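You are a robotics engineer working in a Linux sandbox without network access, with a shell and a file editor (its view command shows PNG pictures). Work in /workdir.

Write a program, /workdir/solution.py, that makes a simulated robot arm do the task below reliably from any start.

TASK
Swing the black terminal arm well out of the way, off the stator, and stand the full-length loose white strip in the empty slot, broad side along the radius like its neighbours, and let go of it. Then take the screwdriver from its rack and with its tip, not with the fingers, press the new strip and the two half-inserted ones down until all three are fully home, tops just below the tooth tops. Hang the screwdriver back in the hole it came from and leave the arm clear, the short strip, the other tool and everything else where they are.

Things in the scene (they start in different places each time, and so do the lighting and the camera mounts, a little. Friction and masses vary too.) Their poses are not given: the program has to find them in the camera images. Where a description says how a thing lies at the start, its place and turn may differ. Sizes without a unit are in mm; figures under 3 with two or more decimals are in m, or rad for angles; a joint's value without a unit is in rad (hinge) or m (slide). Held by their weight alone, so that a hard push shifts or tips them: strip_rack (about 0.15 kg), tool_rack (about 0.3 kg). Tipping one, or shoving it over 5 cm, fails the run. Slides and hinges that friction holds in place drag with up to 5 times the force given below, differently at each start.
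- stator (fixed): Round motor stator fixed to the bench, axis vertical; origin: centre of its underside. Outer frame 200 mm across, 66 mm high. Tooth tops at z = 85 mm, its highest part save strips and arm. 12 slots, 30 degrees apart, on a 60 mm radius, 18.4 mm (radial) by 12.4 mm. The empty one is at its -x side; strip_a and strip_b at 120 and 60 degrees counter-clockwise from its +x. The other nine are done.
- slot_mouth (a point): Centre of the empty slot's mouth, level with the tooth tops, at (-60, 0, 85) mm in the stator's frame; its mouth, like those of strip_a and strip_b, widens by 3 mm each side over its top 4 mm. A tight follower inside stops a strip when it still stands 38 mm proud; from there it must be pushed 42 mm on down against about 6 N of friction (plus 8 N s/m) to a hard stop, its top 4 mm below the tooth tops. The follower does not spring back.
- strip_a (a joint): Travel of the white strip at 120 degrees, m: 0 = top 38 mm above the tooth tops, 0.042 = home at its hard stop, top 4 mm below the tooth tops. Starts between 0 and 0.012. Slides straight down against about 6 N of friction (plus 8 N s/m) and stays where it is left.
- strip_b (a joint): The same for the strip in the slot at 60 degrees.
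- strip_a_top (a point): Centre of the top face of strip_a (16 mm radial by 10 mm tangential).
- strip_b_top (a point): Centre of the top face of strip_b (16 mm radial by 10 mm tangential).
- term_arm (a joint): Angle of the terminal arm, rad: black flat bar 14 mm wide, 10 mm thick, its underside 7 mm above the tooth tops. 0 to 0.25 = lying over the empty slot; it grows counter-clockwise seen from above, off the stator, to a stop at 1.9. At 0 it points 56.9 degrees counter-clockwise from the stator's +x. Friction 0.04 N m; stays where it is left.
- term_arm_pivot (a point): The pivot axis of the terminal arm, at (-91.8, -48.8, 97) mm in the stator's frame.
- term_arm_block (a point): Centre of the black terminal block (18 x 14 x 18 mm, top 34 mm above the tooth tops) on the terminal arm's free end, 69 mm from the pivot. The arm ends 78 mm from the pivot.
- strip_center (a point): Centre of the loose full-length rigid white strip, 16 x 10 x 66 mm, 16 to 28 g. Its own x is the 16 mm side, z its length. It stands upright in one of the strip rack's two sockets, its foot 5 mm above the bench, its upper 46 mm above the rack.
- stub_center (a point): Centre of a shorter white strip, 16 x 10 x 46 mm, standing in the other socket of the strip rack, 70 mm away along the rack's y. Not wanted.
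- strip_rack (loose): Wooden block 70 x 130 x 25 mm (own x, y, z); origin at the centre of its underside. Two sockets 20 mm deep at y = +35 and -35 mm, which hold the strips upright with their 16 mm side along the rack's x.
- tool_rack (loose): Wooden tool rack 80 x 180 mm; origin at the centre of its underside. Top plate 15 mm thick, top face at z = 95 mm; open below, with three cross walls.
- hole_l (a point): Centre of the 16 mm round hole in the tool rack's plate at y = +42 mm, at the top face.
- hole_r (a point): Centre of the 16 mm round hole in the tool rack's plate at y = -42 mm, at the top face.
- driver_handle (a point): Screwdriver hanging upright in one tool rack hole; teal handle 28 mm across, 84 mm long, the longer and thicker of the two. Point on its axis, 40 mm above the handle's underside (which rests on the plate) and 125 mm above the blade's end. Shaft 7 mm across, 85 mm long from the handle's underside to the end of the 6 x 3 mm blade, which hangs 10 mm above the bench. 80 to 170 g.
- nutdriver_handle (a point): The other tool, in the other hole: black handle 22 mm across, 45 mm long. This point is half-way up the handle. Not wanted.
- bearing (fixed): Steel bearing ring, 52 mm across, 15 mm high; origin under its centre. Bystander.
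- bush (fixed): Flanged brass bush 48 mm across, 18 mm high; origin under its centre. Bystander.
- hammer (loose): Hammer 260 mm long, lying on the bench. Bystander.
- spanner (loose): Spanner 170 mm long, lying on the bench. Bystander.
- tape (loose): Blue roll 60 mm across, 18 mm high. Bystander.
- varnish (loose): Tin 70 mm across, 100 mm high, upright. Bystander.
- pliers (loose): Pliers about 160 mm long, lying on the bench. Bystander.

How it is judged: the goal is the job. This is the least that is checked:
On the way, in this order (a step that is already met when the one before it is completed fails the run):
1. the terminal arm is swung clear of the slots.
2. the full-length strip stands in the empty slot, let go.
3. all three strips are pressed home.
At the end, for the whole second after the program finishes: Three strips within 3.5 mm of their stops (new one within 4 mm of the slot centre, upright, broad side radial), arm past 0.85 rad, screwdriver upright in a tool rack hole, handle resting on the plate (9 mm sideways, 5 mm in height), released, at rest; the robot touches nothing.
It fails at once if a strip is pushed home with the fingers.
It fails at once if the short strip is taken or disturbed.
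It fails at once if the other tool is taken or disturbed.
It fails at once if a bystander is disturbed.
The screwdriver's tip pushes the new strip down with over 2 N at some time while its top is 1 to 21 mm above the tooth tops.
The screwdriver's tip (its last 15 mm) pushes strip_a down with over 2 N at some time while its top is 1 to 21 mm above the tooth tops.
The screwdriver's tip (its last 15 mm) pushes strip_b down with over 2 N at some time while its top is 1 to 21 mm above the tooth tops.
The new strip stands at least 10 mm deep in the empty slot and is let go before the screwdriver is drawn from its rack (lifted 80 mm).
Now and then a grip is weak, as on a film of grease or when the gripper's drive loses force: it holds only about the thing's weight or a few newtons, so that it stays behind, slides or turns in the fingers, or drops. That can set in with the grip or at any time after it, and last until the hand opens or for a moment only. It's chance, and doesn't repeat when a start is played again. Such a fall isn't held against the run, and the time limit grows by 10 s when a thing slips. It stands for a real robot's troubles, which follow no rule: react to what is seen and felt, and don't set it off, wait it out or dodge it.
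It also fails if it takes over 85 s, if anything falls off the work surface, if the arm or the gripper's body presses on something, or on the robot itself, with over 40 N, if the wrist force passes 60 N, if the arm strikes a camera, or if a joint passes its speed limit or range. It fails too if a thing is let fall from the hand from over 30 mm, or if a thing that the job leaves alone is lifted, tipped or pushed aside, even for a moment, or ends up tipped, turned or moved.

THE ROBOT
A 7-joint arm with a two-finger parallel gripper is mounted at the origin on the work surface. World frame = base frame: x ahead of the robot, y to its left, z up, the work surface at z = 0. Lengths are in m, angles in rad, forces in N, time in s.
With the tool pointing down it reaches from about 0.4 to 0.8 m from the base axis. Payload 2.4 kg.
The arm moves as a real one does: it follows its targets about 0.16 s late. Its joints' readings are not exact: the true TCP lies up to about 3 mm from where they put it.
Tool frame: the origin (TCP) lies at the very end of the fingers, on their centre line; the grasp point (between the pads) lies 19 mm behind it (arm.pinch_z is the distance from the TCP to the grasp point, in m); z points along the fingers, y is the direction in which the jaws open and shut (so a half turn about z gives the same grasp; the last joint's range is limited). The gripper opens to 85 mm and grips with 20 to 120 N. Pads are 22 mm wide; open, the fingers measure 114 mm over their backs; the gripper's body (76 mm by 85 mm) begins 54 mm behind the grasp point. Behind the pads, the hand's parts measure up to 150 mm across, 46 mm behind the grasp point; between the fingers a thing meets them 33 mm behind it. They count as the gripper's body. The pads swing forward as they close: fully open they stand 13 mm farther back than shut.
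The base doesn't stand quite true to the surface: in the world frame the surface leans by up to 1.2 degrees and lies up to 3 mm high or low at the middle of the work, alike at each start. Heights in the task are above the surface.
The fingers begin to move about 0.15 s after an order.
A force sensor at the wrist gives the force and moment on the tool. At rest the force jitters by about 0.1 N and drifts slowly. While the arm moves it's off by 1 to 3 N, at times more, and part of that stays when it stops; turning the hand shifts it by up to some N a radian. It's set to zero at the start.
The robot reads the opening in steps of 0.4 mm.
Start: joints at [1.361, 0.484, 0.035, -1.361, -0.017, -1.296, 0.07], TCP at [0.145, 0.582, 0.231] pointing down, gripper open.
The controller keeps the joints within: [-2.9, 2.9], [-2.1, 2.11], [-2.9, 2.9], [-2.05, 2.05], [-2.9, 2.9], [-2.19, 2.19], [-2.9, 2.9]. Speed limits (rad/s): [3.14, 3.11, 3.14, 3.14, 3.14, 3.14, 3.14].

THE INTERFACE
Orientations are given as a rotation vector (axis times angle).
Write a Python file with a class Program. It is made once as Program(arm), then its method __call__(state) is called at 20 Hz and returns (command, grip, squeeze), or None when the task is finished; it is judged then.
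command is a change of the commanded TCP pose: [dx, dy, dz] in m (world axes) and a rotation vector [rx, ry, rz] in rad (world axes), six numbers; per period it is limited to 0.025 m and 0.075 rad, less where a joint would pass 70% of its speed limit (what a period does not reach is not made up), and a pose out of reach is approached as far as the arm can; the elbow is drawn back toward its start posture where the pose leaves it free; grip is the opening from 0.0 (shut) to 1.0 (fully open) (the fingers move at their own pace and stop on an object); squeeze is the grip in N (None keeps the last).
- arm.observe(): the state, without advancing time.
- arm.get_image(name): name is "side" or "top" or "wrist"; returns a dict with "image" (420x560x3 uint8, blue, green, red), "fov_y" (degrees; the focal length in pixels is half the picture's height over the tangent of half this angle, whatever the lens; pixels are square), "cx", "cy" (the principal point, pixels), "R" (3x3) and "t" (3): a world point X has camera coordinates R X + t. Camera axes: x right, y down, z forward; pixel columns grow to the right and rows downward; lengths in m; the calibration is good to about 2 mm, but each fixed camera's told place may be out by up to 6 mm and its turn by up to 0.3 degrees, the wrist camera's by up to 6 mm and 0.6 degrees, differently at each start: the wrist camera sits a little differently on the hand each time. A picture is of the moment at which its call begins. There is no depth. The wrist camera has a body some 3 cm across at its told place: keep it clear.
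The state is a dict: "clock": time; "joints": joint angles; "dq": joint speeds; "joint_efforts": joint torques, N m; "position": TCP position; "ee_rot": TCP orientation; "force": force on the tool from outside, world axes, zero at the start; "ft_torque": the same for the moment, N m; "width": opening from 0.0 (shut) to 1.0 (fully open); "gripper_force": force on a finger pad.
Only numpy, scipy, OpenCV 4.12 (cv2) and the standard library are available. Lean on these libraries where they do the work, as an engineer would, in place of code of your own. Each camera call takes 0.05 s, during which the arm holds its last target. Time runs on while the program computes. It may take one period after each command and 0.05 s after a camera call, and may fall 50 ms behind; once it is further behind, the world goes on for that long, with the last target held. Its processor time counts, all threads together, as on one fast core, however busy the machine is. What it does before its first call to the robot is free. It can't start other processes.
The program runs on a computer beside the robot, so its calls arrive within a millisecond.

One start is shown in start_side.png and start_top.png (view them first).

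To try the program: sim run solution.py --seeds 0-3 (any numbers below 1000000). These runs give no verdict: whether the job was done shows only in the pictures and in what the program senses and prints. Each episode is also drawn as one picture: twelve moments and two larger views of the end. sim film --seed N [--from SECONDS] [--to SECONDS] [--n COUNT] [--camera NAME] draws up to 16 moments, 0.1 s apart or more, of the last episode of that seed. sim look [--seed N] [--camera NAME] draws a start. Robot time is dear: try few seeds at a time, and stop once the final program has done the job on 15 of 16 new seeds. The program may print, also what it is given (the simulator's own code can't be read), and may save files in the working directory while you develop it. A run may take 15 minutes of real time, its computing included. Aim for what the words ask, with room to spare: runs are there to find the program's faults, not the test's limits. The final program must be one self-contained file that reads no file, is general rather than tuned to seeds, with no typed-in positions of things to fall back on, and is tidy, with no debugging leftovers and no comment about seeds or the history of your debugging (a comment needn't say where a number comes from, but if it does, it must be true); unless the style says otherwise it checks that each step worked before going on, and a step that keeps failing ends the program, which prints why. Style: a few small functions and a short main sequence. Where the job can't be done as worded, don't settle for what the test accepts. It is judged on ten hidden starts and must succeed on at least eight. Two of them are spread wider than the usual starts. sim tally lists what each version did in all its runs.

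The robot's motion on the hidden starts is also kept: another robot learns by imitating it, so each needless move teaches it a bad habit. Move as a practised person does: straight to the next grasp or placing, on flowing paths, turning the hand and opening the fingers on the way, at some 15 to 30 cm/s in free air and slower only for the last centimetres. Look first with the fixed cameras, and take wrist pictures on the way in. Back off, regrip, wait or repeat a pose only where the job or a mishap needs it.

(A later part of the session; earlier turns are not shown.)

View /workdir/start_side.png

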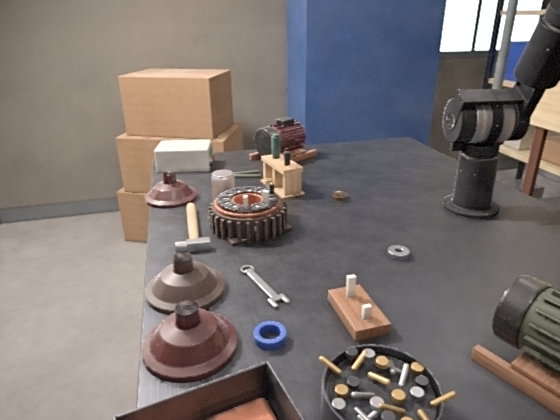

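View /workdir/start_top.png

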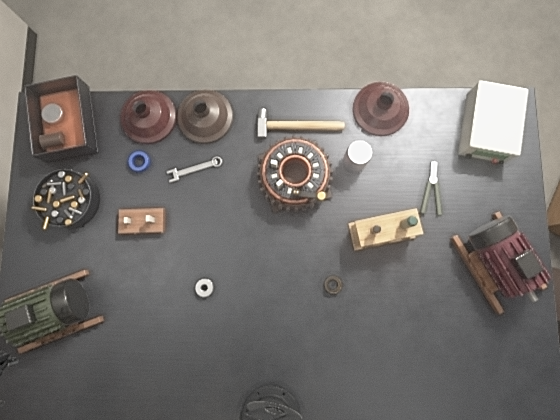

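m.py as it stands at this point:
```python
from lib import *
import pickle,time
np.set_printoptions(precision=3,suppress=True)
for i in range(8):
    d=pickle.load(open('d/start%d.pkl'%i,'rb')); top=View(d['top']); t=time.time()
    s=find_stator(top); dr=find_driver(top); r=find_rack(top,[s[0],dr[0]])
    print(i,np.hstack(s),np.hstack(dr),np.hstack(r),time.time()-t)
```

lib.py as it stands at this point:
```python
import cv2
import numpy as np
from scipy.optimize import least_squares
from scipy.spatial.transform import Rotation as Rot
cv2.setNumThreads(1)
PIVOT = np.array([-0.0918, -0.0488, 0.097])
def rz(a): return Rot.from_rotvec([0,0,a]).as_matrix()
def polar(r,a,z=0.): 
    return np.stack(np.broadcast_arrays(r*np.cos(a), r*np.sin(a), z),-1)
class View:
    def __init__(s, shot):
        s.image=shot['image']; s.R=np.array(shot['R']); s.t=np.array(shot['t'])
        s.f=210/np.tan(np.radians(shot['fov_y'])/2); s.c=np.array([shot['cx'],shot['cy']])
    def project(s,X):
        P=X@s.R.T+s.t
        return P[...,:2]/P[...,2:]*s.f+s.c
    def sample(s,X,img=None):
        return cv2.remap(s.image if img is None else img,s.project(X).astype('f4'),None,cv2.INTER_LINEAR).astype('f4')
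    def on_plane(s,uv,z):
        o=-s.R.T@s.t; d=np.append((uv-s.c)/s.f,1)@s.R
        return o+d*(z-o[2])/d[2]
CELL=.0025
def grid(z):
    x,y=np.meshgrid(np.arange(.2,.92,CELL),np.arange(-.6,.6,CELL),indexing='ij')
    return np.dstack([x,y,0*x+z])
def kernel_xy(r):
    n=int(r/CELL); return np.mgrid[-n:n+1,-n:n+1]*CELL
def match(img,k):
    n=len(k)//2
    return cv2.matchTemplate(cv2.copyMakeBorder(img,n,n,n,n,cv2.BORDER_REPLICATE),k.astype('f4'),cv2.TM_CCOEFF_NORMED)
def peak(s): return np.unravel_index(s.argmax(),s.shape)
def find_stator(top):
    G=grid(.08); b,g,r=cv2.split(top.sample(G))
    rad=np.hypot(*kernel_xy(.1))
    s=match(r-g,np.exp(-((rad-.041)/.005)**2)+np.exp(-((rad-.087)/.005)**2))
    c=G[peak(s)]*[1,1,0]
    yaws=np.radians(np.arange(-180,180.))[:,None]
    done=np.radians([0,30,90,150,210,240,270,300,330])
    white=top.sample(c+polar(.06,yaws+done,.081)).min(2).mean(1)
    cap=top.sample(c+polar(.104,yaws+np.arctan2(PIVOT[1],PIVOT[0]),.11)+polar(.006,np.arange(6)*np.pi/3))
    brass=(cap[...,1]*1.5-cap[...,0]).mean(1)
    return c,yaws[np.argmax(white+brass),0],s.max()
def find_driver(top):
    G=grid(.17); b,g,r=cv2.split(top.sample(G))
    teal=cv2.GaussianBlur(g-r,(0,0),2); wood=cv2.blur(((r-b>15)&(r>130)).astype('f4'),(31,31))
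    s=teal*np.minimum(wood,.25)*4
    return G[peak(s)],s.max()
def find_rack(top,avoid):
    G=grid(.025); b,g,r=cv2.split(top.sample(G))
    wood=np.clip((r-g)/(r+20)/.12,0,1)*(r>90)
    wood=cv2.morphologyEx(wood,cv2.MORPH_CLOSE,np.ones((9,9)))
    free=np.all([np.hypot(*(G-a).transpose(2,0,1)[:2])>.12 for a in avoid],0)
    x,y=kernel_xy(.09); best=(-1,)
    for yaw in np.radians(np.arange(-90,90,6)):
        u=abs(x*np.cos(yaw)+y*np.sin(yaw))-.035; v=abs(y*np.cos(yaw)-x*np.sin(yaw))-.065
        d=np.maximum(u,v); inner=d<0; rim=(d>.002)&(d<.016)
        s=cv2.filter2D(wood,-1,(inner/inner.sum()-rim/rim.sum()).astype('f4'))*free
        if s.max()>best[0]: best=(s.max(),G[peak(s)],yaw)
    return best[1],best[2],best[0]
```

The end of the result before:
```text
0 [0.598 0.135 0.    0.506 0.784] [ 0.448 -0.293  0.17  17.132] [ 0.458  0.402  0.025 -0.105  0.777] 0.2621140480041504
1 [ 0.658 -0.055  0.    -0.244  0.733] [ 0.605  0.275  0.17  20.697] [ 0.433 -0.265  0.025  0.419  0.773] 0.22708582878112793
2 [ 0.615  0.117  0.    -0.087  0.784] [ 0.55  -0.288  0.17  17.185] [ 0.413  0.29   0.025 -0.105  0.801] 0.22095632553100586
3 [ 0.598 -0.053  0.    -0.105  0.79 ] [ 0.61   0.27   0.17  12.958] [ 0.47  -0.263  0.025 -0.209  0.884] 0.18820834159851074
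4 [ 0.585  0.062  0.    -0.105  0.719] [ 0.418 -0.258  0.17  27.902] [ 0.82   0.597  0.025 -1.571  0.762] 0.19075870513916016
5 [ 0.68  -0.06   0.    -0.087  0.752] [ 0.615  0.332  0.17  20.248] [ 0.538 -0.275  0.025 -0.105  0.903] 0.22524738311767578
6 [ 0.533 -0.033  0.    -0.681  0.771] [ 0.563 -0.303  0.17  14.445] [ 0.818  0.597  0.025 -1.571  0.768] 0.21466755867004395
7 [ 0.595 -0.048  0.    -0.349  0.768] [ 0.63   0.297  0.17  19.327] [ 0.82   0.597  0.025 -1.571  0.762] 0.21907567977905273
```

```bash
cd /workdir; sed -i 's/for a in avoid\],0)$/for a in avoid],0)\&(np.hypot(G[...,0],G[...,1])<.85)/' lib.py; python3 m.py; cat lib.py probe1_body.py > probe1.py; time sim run probe1.py --seeds 0-1; ls d pics
```

```text
0 [0.598 0.135 0.    0.506 0.784] [ 0.448 -0.293  0.17  17.132] [ 0.458  0.402  0.025 -0.105  0.777] 0.22617864608764648
1 [ 0.658 -0.055  0.    -0.244  0.733] [ 0.605  0.275  0.17  20.697] [ 0.433 -0.265  0.025  0.419  0.773] 0.21456360816955566
2 [ 0.615  0.117  0.    -0.087  0.784] [ 0.55  -0.288  0.17  17.185] [ 0.413  0.29   0.025 -0.105  0.801] 0.19432449340820312
3 [ 0.598 -0.053  0.    -0.105  0.79 ] [ 0.61   0.27   0.17  12.958] [ 0.47  -0.263  0.025 -0.209  0.884] 0.19980096817016602
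4 [ 0.585  0.062  0.    -0.105  0.719] [ 0.418 -0.258  0.17  27.902] [ 0.495  0.362  0.025 -0.105  0.746] 0.20177698135375977
5 [ 0.68  -0.06   0.    -0.087  0.752] [ 0.615  0.332  0.17  20.248] [ 0.538 -0.275  0.025 -0.105  0.903] 0.20960426330566406
6 [ 0.533 -0.033  0.    -0.681  0.771] [ 0.563 -0.303  0.17  14.445] [ 0.535  0.225  0.025 -0.209  0.568] 0.19726991653442383
7 [ 0.595 -0.048  0.    -0.349  0.768] [ 0.63   0.297  0.17  19.327] [ 0.445 -0.31   0.025 -0.524  0.732] 0.20082497596740723
seed 0: ran (30.66 s, 0.16 s of it while the program computed)
  peaks (forces smoothed over 0.04 s; joint_speed as a share of its limit): {'wrist_N': 1.38, 'joint_speed': 0.35}
seed 1: ran (30.67 s, 0.17 s of it while the program computed)
  peaks (forces smoothed over 0.04 s; joint_speed as a share of its limit): {'wrist_N': 1.37, 'joint_speed': 0.38}
seed 0 drawn, picture: /workdir/pics/film_10_0.png
seed 1 drawn, picture: /workdir/pics/film_10_1.png
2 run
d:
p1_0.598.pkl
p1_0.658.pkl
side.png
start0.pkl
start1.pkl
start2.pkl
start3.pkl
start4.pkl
start5.pkl
start6.pkl
start7.pkl
top.png
z.png

pics:
film_10_0.png
film_10_1.png

real	0m41.506s
user	0m0.030s
sys	0m0.007s
```

```bash
cd /workdir; cat > m2.py <<'E'
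from lib import *
import pickle
np.set_printoptions(precision=4,suppress=True,linewidth=200)
def sheet(ims,f,n=4):
    ims=list(ims)+[0*ims[0]]*(-len(ims)%n)
    cv2.imwrite(f,np.vstack([np.hstack(ims[i:i+n]) for i in range(0,len(ims),n)]))
for k,f in enumerate(['0.598','0.658']):
    T,S,log,shots=pickle.load(open(f'd/p1_{f}.pkl','rb'))
    sheet([s[2]['image'] for s in shots if s[0] not in('mv','start')]+[shots[1][2]['image'],shots[3][2]['image']],f'd/w{k}.png')
for tag,a,im in shots:
    R=Rot.from_rotvec(a['ee_rot']).as_matrix(); v=View(im)
    print(tag,a['clock'],R.T@(-v.R.T@v.t-a['position']),Rot.from_matrix(v.R@R).as_rotvec(),a['width'])
for st,q,R in log[:140:3]:
    print(round(st['clock'],2),(st['position']-q)*1e3,Rot.from_matrix(Rot.from_rotvec(st['ee_rot']).as_matrix()@R.T).as_rotvec(),st['force'],round(st['width'],3))
print(log[-1])
E
python3 m2.py
```

View /workdir/d/w0.png

View /workdir/d/w1.png

```text
start 0.2667 [ 0.0707  0.0213 -0.143 ] [ 0.2209  0.2225 -1.5583] 0.9976580796252926
mv 3.3167 [ 0.0707  0.0213 -0.143 ] [ 0.2209  0.2225 -1.5583] 0.0
stator 4.7167 [ 0.0707  0.0214 -0.143 ] [ 0.2209  0.2225 -1.5584] 0.0
mv 5.1167 [ 0.0707  0.0213 -0.143 ] [ 0.2209  0.2225 -1.5583] 0.0
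stator 5.8167 [ 0.0707  0.0213 -0.143 ] [ 0.2209  0.2225 -1.5583] 0.0
mv 6.5167 [ 0.0707  0.0213 -0.143 ] [ 0.2209  0.2225 -1.5583] 0.0
stator 7.3167 [ 0.0707  0.0213 -0.143 ] [ 0.2209  0.2225 -1.5583] 0.0
mv 8.6667 [ 0.0707  0.0213 -0.143 ] [ 0.2209  0.2225 -1.5583] 0.0
stator 9.6167 [ 0.0707  0.0213 -0.143 ] [ 0.2209  0.2225 -1.5583] 0.0
mv 12.3167 [ 0.0707  0.0213 -0.143 ] [ 0.2209  0.2225 -1.5583] 0.0
stator 13.6167 [ 0.0707  0.0213 -0.143 ] [ 0.2209  0.2225 -1.5583] 0.0
mv 15.0167 [ 0.0707  0.0213 -0.143 ] [ 0.2209  0.2225 -1.5583] 0.0
stator 15.9667 [ 0.0707  0.0213 -0.143 ] [ 0.2209  0.2225 -1.5583] 0.0
mv 16.3667 [ 0.0707  0.0213 -0.143 ] [ 0.2209  0.2225 -1.5583] 0.0
stator 17.0667 [ 0.0707  0.0213 -0.143 ] [ 0.2209  0.2225 -1.5583] 0.0
mv 17.4667 [ 0.0707  0.0213 -0.143 ] [ 0.2209  0.2225 -1.5583] 0.0
stator 18.1667 [ 0.0707  0.0213 -0.143 ] [ 0.2209  0.2225 -1.5583] 0.0
mv 18.5667 [ 0.0707  0.0213 -0.143 ] [ 0.2209  0.2225 -1.5584] 0.3325526932084309
mv 19.8167 [ 0.0707  0.0213 -0.143 ] [ 0.2209  0.2225 -1.5583] 0.4496487119437939
rack 20.7167 [ 0.0707  0.0213 -0.143 ] [ 0.2209  0.2225 -1.5583] 0.4496487119437939
mv 21.1167 [ 0.0707  0.0213 -0.143 ] [ 0.2209  0.2225 -1.5584] 0.4496487119437939
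rack 21.8167 [ 0.0707  0.0213 -0.143 ] [ 0.2209  0.2225 -1.5583] 0.4496487119437939
mv 22.2167 [ 0.0707  0.0213 -0.143 ] [ 0.2209  0.2224 -1.5583] 0.4496487119437939
rack 22.9167 [ 0.0707  0.0214 -0.143 ] [ 0.2209  0.2225 -1.5584] 0.4496487119437939
mv 23.5167 [ 0.0707  0.0213 -0.143 ] [ 0.2209  0.2225 -1.5583] 0.6978922716627635
mv 25.9167 [ 0.0707  0.0214 -0.143 ] [ 0.2209  0.2225 -1.5583] 0.6978922716627635
driver 27.1167 [ 0.0707  0.0213 -0.143 ] [ 0.2209  0.2225 -1.5583] 0.6978922716627635
mv 27.5167 [ 0.0707  0.0213 -0.143 ] [ 0.2209  0.2225 -1.5583] 0.6978922716627635
driver 28.2167 [ 0.0707  0.0213 -0.143 ] [ 0.2209  0.2225 -1.5583] 0.6978922716627635
mv 28.6167 [ 0.0707  0.0214 -0.143 ] [ 0.2209  0.2225 -1.5584] 0.6978922716627635
driver 29.3167 [ 0.0707  0.0213 -0.143 ] [ 0.2209  0.2225 -1.5583] 0.6978922716627635
0.0 [-0.228   0.3122 -0.0096] [-0.      0.      0.0008] [0. 0. 0.] 0.998
0.47 [-3.5477  4.8761  0.0286] [ 0.0003 -0.0001  0.0123] [-0.0008  0.203   0.0322] 0.998
0.62 [-9.2532 12.1012  0.1027] [ 0.0009 -0.0002  0.0309] [-0.4356  0.4847 -0.0836] 0.778
0.77 [-13.1851  17.9209  -0.2134] [ 0.0006 -0.0003  0.0452] [-0.0337  0.6484 -0.2652] 0.515
0.92 [-16.8348  23.4433  -0.2764] [ 0.0007 -0.0004  0.0587] [-0.4515  0.3304 -0.238 ] 0.239
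1.07 [-20.3147  28.5044  -0.3607] [ 0.0008 -0.0006  0.0712] [-0.7074  0.1415  0.0546] 0.005
1.22 [-23.5143  33.0473  -0.4612] [ 0.0008 -0.0006  0.0825] [-0.2401  0.2811 -0.1699] 0.0
1.37 [-26.3114  37.0152  -0.5781] [ 0.0007 -0.0007  0.0925] [0.2381 0.5061 0.6073] 0.0
1.52 [-28.7244  40.4313  -0.6629] [ 0.0007 -0.0008  0.1011] [-0.1808 -0.199   0.2166] 0.0
1.67 [-30.6966  43.2453  -0.7573] [ 0.0006 -0.0008  0.1081] [-1.0529  0.9614 -0.0682] 0.0
1.82 [-32.2548  45.496   -0.824 ] [ 0.0006 -0.0009  0.1137] [0.0074 0.8101 0.4323] 0.0
1.97 [-33.4622  47.1231  -0.9076] [ 0.0005 -0.0009  0.117 ] [-0.3605  0.9529  0.2718] 0.0
2.12 [-34.2999  48.1612  -0.9167] [ 0.0006 -0.0009  0.1196] [-0.5472  0.5128 -0.3496] 0.0
2.27 [-34.6354  48.6786  -0.9225] [ 0.0009 -0.0012  0.1207] [0.527  0.0345 0.5448] 0.0
2.42 [-35.0707  48.1117  -1.0478] [ 0.0019 -0.0018  0.12  ] [-0.2197 -0.7111  0.4455] 0.0
2.57 [-34.7872  47.3112  -0.9251] [ 0.002  -0.002   0.1179] [-0.2307  0.414  -0.7159] 0.0
2.72 [-33.962   46.      -0.8972] [ 0.0017 -0.0021  0.1144] [-0.0399 -0.6891  0.4708] 0.0
2.87 [-32.6815  44.0503  -0.8252] [ 0.0014 -0.0022  0.1093] [-0.1657  0.7426 -0.1682] 0.0
3.02 [-30.9541  41.4804  -0.727 ] [ 0.001  -0.0022  0.1027] [-0.2442 -0.0817 -0.4369] 0.0
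3.17 [-28.7681  38.1571  -0.6032] [ 0.0006 -0.0023  0.0947] [-0.448   0.1697  0.1195] 0.0
3.32 [-26.1647  32.7975  -0.1918] [-0.0009 -0.0028  0.0831] [-0.5454 -0.059  -0.4721] 0.0
3.52 [-21.4015  25.3794  -0.2377] [-0.0012 -0.0021  0.065 ] [-1.7481  0.2976 -0.0682] 0.0
3.67 [-19.6175  23.398    0.2514] [-0.0013 -0.0028  0.0597] [-0.7801  0.3056 -0.5209] 0.0
3.82 [-15.8196  17.9476   0.2735] [-0.0017 -0.0027  0.0463] [ 0.2724 -0.0717 -0.2695] 0.0
3.97 [-11.4069  12.6078   0.2796] [ 0.0003 -0.0023  0.031 ] [-0.5498  0.116  -0.9866] 0.0
4.12 [-5.9506  7.1508  0.2963] [-0.     -0.0017  0.0173] [-0.0304 -0.0479  0.2478] 0.0
4.27 [-1.4191  1.8585  0.2323] [-0.0002 -0.0011  0.0039] [-0.1103 -0.1552  0.0436] 0.0
4.42 [ 0.0037  0.6222 -0.4338] [-0.0004  0.0003  0.0004] [-0.3285  0.0432 -0.0315] 0.0
4.57 [0.6805 0.8511 0.4177] [-0.0003 -0.0009  0.0008] [-0.371   0.239  -0.0342] 0.0
4.72 [ 0.0405 -2.091   0.5036] [-0.0002  0.      0.0004] [-0.5504  0.2124 -0.1362] 0.0
4.92 [  0.0905 -33.4414   0.4666] [-0.0006 -0.0006 -0.0023] [-0.3897 -0.3612 -0.2034] 0.0
5.07 [  0.0783 -56.4611   0.3437] [-0.0013 -0.0004 -0.0069] [-0.8989 -1.2367  0.0552] 0.0
5.27 [  0.3338 -27.5163   0.3698] [ 0.0012 -0.0007  0.0008] [-0.1829  0.7779 -0.5534] 0.0
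5.42 [-0.2016 -5.6154 -0.3258] [0.0004 0.0001 0.0015] [-0.4015  0.8826 -0.5474] 0.0
5.57 [0.1058 0.1044 0.073 ] [-0.0003 -0.0008  0.0013] [-0.0992  0.4878  0.2308] 0.0
5.72 [0.6974 0.4907 0.9374] [-0.0003 -0.0024  0.0003] [-0.459   0.1604 -0.0021] 0.0
5.92 [-1.5146  6.374   0.5384] [-0.0003 -0.0009 -0.0003] [-0.5675 -0.1205 -0.1458] 0.0
6.07 [-8.6189 30.933   0.3107] [ 0.0002 -0.0006  0.0012] [-0.4847  0.7381  0.2584] 0.0
6.22 [-14.2313  51.4292   1.1242] [ 0.0004 -0.0019  0.0023] [-0.703   1.5029  0.7819] 0.0
6.37 [-16.1352  58.8767   1.1718] [-0.0002 -0.0021  0.0008] [-0.9307  0.68   -0.6847] 0.0
6.52 [-14.5741  52.7881   1.0996] [-0.0008 -0.0019 -0.0013] [-0.5615 -0.3084  0.0099] 0.0
6.72 [-8.6547 28.3373  0.4856] [-0.001  -0.0011 -0.0042] [-1.1694 -0.7163  0.2563] 0.0
6.87 [-2.5121  7.0443  0.6493] [-0.0013 -0.0017 -0.004 ] [ 0.2207 -0.3748 -0.0323] 0.0
7.02 [-0.4887  0.1948  0.0989] [-0.0005 -0.0007 -0.0027] [-0.1839 -0.0891  0.1009] 0.0
7.17 [ 0.152   1.0911 -0.2873] [0.0001 0.     0.0013] [-0.4686  0.1855 -0.0342] 0.0
7.32 [0.7566 0.9874 0.3736] [-0.0002 -0.0011 -0.0015] [-0.4975 -0.0792  0.143 ] 0.0
7.52 [ 0.3402 -2.2631  2.4416] [-0.0003 -0.0009 -0.0431] [-0.6058 -0.0192  0.2069] 0.0
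({'clock': 29.2667, 'joints': array([ 0.4091,  0.6375,  0.1209, -1.1904, -0.0748, -1.3172,  0.5259]), 'dq': array([ 0.0071,  0.0031, -0.0139,  0.0005,  0.0089, -0.0003, -0.0046]), 'joint_efforts': array([  1.8885, -35.9633,  -3.8647,  13.4061,   0.071 ,   0.4979,  -0.135 ]), 'position': array([0.6051, 0.2753, 0.2004]), 'ee_rot': array([ 3.1415, -0.0001,  0.0014]), 'force': array([-0.3147, -0.0266,  0.0648]), 'ft_torque': array([-0.0047,  0.0027, -0.0054]), 'gripper_force': 0.0, 'width': 0.6978922716627635}, array([0.605, 0.275, 0.2  ]), array([[ 1., -0.,  0.],
       [ 0., -1.,  0.],
       [-0.,  0., -1.]]))
```

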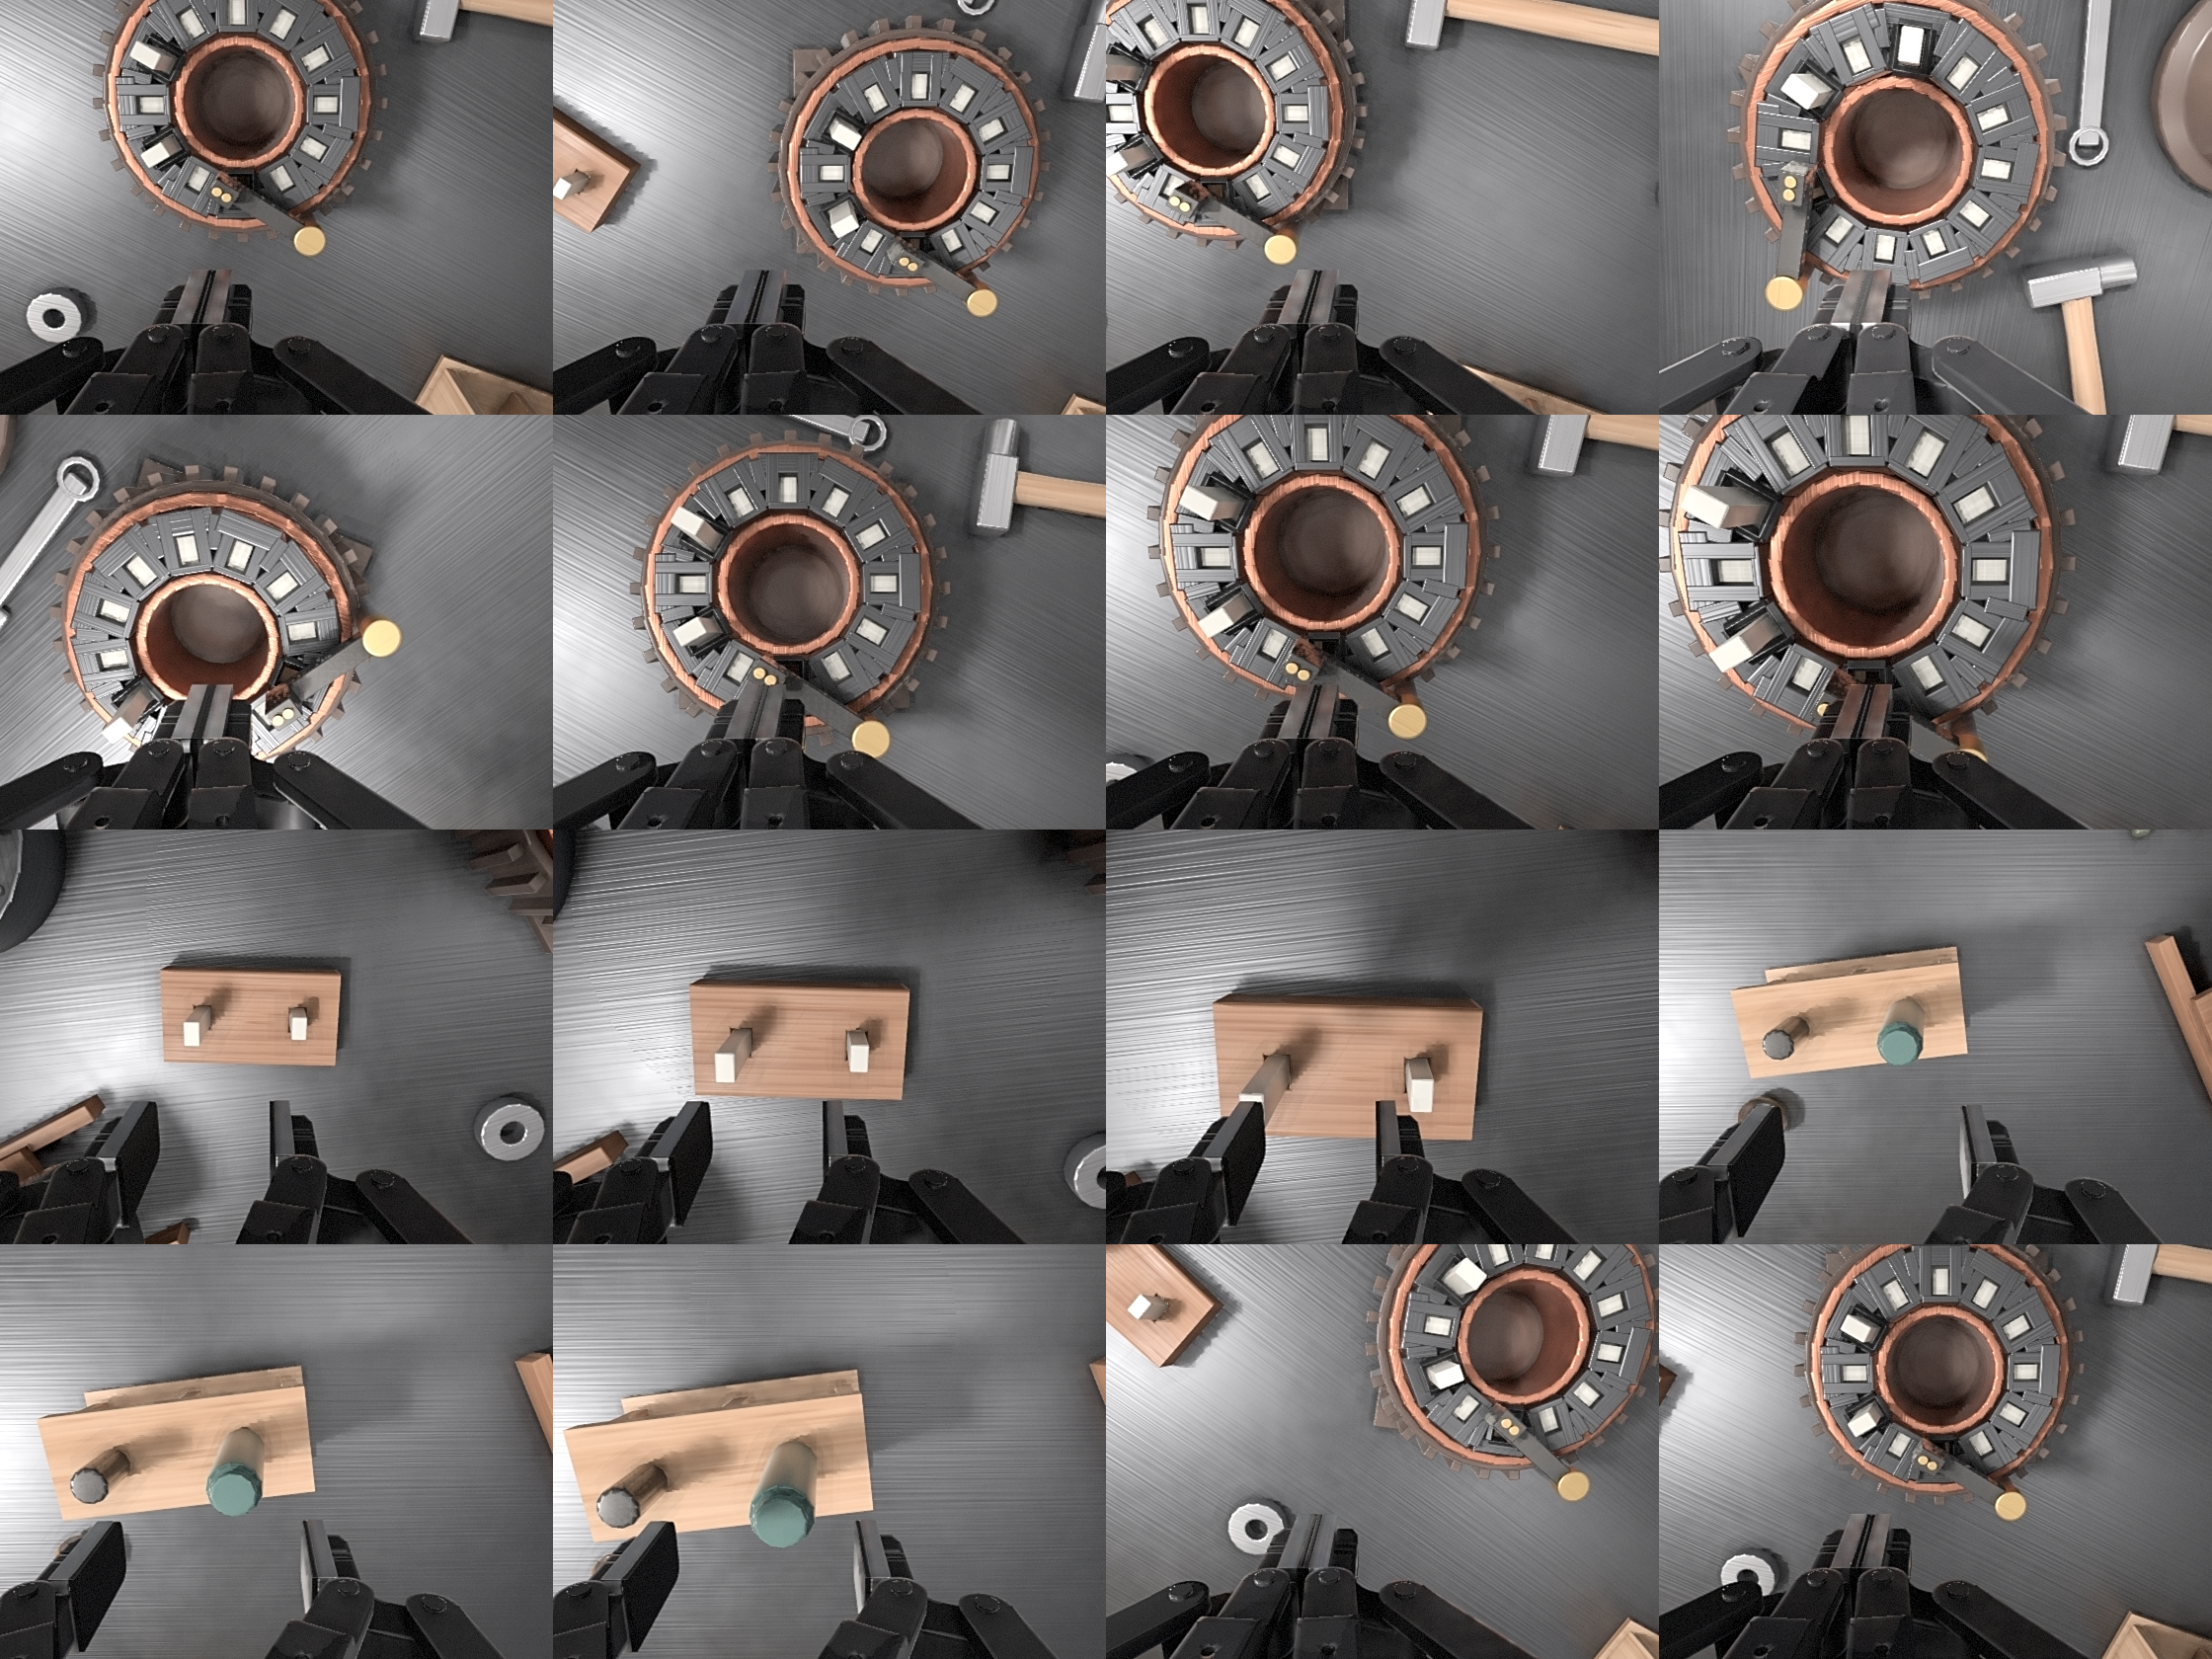

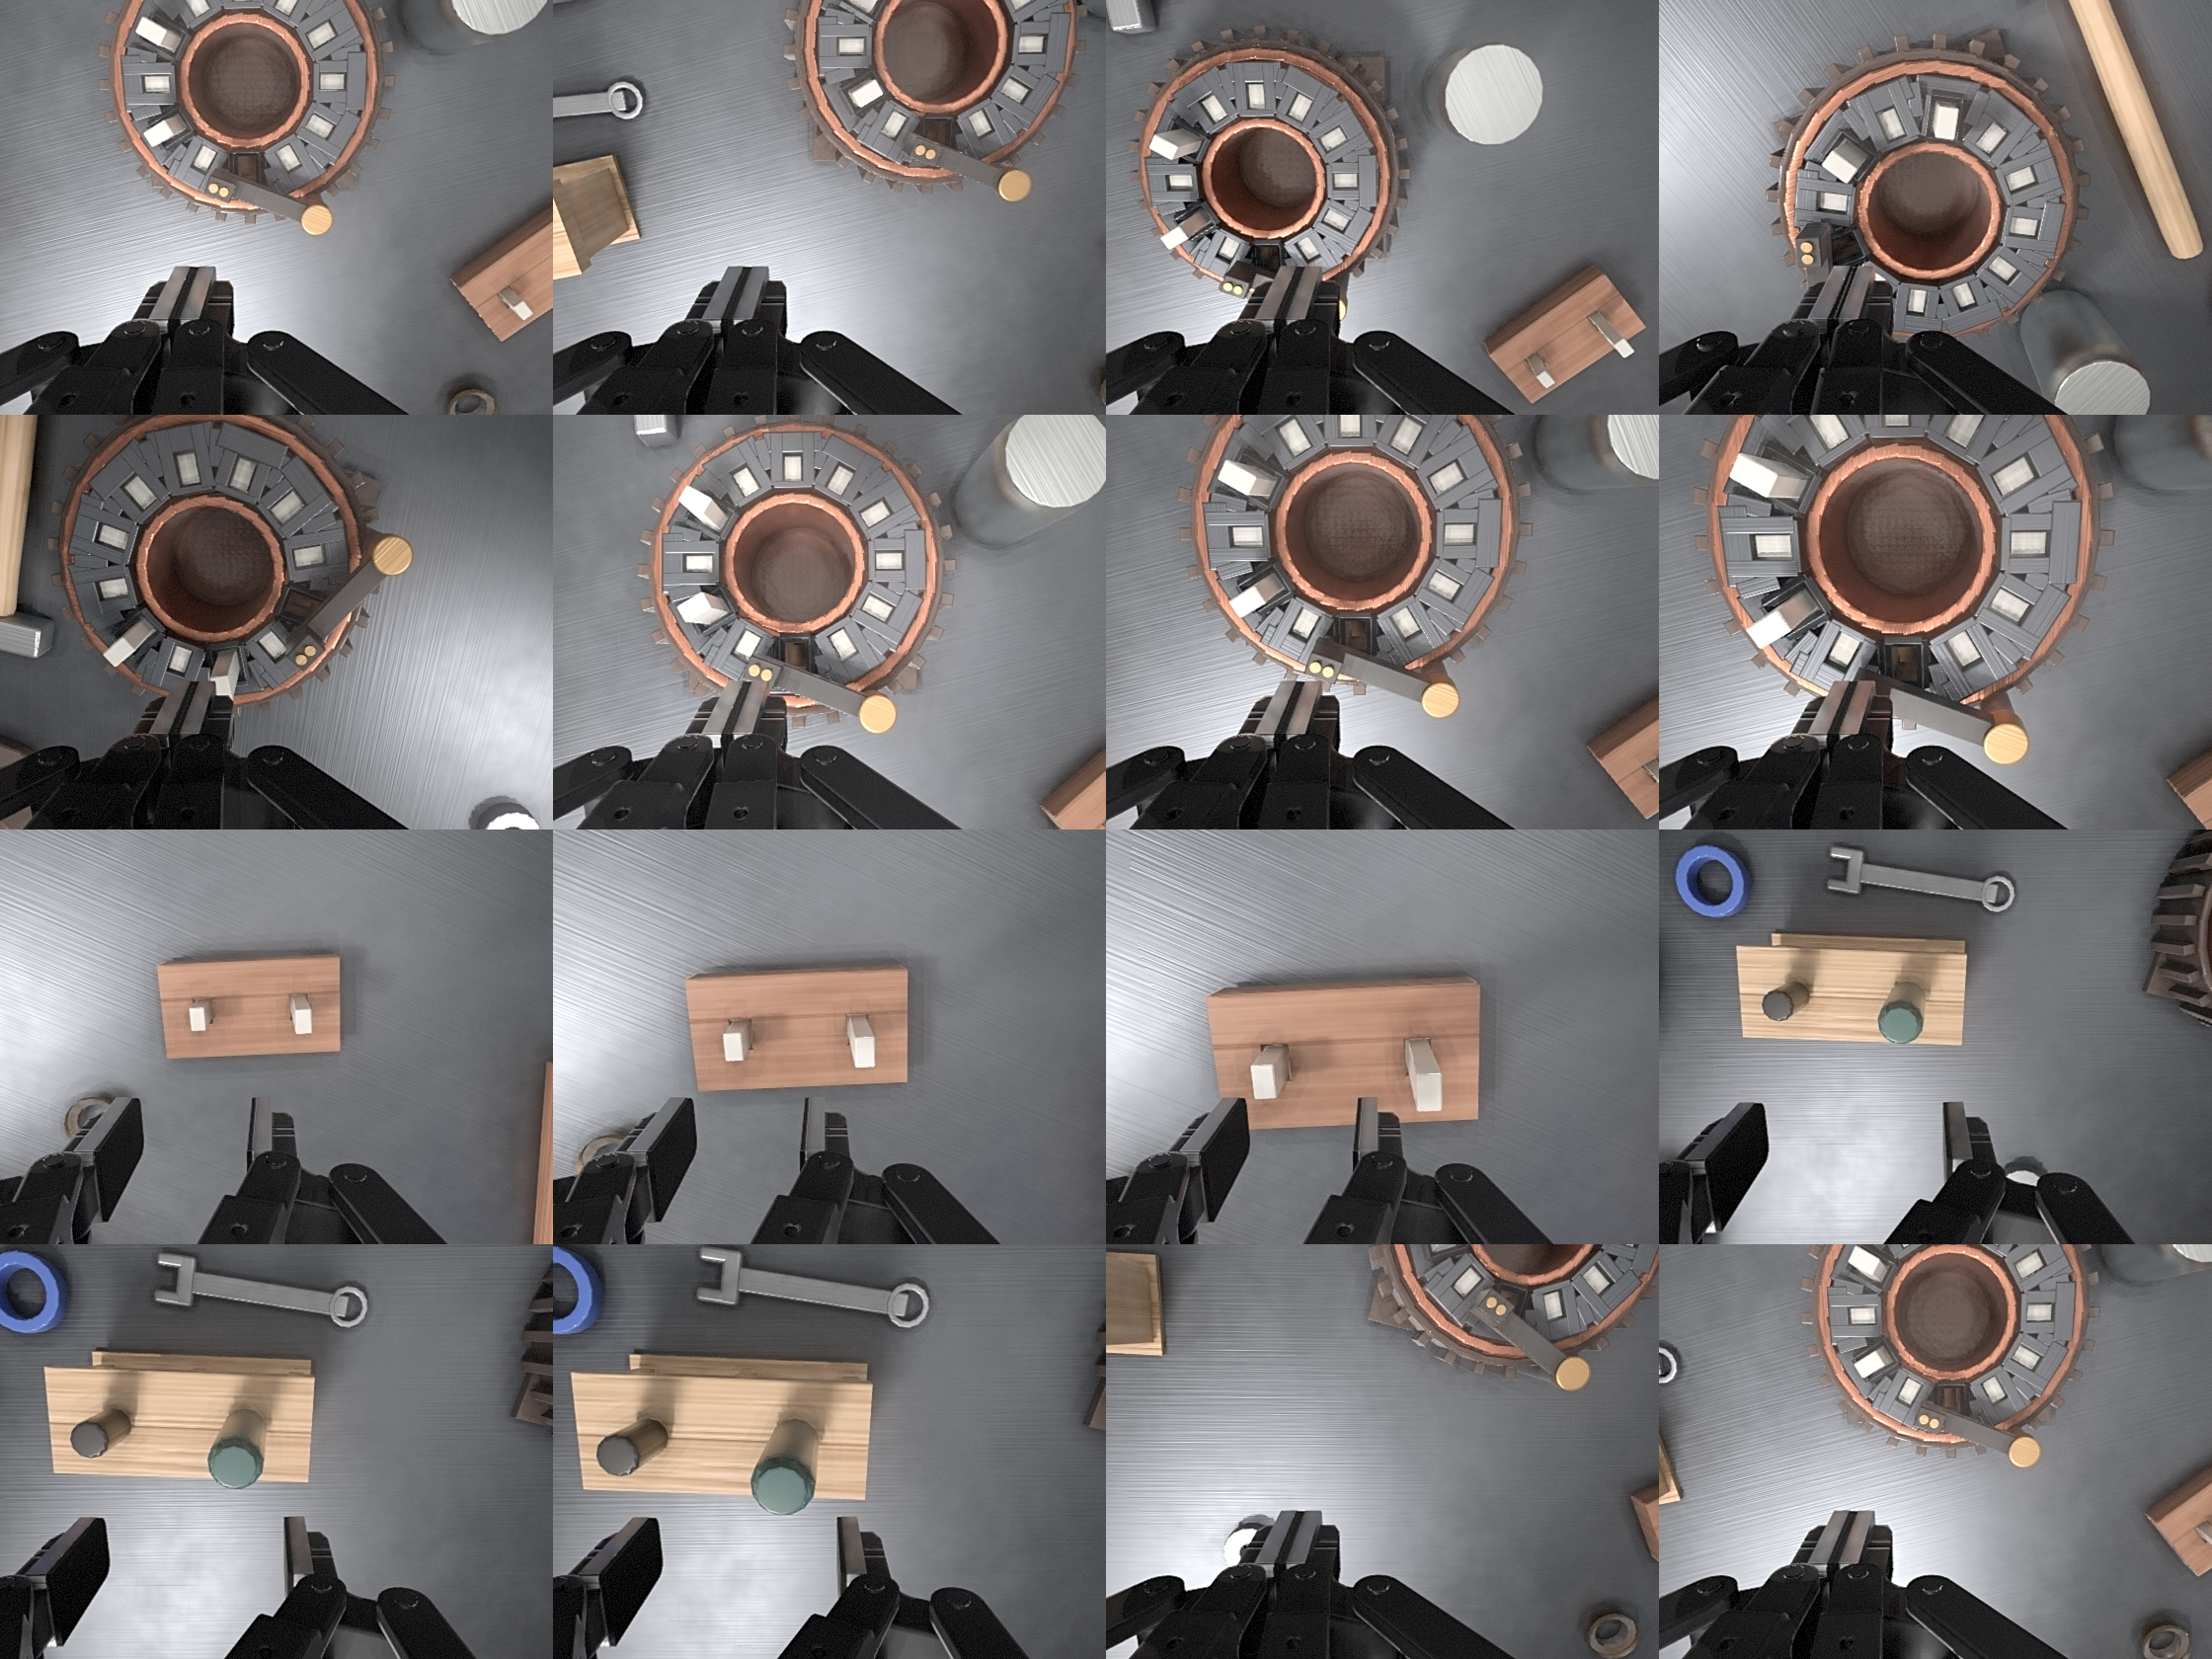

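```bash
cd /workdir; cat > ba.py <<'E'
from lib import *
import pickle
np.set_printoptions(precision=4,suppress=True,linewidth=200)
done=np.radians([0,30,90,150,210,240,270,300,330]); M=polar(.06,done,0)
out={}
for k,f in enumerate(['0.598','0.658']):
    T,S,log,shots=pickle.load(open(f'd/p1_{f}.pkl','rb'))
    c,yaw,_=find_stator(View(T)); obs=[]
    for n,(tag,a,im) in enumerate(shots[1:17]):
        v=View(im); g=cv2.GaussianBlur(v.image.min(2),(0,0),1)
        m=cv2.morphologyEx((g>160).astype('u1'),cv2.MORPH_OPEN,np.ones((5,5)))
        N,l,st,ce=cv2.connectedComponentsWithStats(m)
        X=M@rz(yaw).T+c+[0,0,.081]; uv=v.project(X); Z=(X@v.R.T+v.t)[:,2]
        for j in range(9):
            d=np.linalg.norm(ce-uv[j],axis=1); i=d.argmin(); A=st[i,4]*(Z[j]/v.f)**2*1e6
            if d[i]*Z[j]/v.f<.015 and 115<A<180 and st[i,1]>1 and st[i,0]>1: obs.append((n,j,ce[i],Rot.from_rotvec(a['ee_rot']).as_matrix(),a['position']))
    R0=v.R@obs[-1][3]; o0=obs[-1][3].T@(-v.R.T@v.t-obs[-1][4])
    n,j,uv,Rh,ph=map(np.array,zip(*obs))
    def res(x,w):
        X=M[j]@(Rot.from_rotvec([x[3],x[4],0]).as_matrix()@rz(x[5])).T+x[:3]
        H=np.einsum('nij,ni->nj',Rh,X-ph)
        P=(H-o0-x[6:9])@(Rot.from_rotvec(x[9:12]).as_matrix()@R0).T
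        u=P[:,:2]/P[:,2:]; u=u*(1+x[12]*(u**2).sum(1,keepdims=True))*(1+x[13])
        return np.r_[(u*v.f+v.c-uv).ravel(),x[12]*w[0],x[13]*w[1]]
    for w in ((1e4,1e4),(0,0),(0,1e4)):
        r=least_squares(res,np.r_[c[:2],.081,0,0,yaw,np.zeros(8)],args=(w,),loss='soft_l1',f_scale=.5,x_scale='jac')
        print(len(obs),r.x,r.fun.std())
    print(c,yaw,[ (i,r.fun[:-2].reshape(-1,2)[n==i].mean(0).round(1)) for i in set(n.tolist())])
    out[k]=(r.x,R0,o0)
    im=np.mean([s[2]['image'] for s in shots[1:9]],0).astype('u1')
    out['im%d'%k]=np.vstack([im[250:],shots[0][2]['image'][270:]])
pickle.dump(out,open('d/ba.pkl','wb'))
cv2.imwrite('d/z.png',cv2.resize((255*(np.vstack([out['im0'],out['im1']])/255)**.7).astype('u1'),None,fx=2.5,fy=2.5,interpolation=cv2.INTER_CUBIC))
E
python3 ba.py
```

View /workdir/d/z.png

```text
115 [ 0.5922  0.1338  0.0776 -0.0111  0.0202  0.5014  0.0026 -0.0014  0.0027 -0.0033 -0.0054 -0.0085  0.     -0.    ] 0.5537312444318886
115 [ 0.5922  0.1338  0.0776 -0.0123  0.0217  0.5014  0.0025 -0.0014  0.0036 -0.0027 -0.0056 -0.0085  0.0028 -0.0039] 0.5551606769165676
115 [ 0.5922  0.1338  0.0776 -0.0111  0.0206  0.5014  0.0026 -0.0014  0.0026 -0.0034 -0.0055 -0.0085  0.0019 -0.    ] 0.553723352128288
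[0.5975 0.135  0.    ] 0.5061454830783556 [(0, array([-0.1,  0. ])), (1, array([-0. , -0.1])), (2, array([-0.2, -0.1])), (3, array([-0.2,  0.1])), (4, array([-0. , -0.1])), (5, array([-0. ,  0.5])), (6, array([0.1, 0.1])), (7, array([-0. ,  0.1])), (8, array([-0.2,  0.3])), (9, array([ 0.2, -0.1])), (10, array([ 0.1, -0. ])), (11, array([0.3, 0. ])), (12, array([ 0., -0.])), (13, array([-0.2, -0.1])), (14, array([-0.3,  0. ])), (15, array([-0.6,  0. ]))]
92 [ 0.6637 -0.0637  0.0762 -0.0067  0.0136 -0.2368  0.0029  0.0057  0.0017 -0.0011  0.0017 -0.0064  0.     -0.    ] 0.591282431022171
92 [ 0.6638 -0.0637  0.0764 -0.0047  0.0139 -0.2365  0.0028  0.0053  0.0015 -0.0015  0.0002 -0.0063  0.0205 -0.0032] 0.5685608580714285
92 [ 0.6638 -0.0637  0.0764 -0.0047  0.0135 -0.2366  0.0029  0.0053  0.0007 -0.002   0.0002 -0.0064  0.02   -0.    ] 0.5663257114777859
[ 0.6575 -0.055   0.    ] -0.24434609527920614 [(0, array([-0.4,  0.3])), (1, array([ 0.1, -0.2])), (2, array([-0.1, -0.1])), (3, array([-0.2,  0.2])), (4, array([-0.,  0.])), (5, array([0.1, 0.1])), (6, array([-0.2,  0.1])), (7, array([0.2, 0.1])), (10, array([0. , 0.1])), (11, array([0.2, 0. ])), (12, array([ 0.3, -0.1])), (13, array([-0.1,  0.3])), (14, array([-0.2,  0.5])), (15, array([-0.3,  0.5]))]
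```

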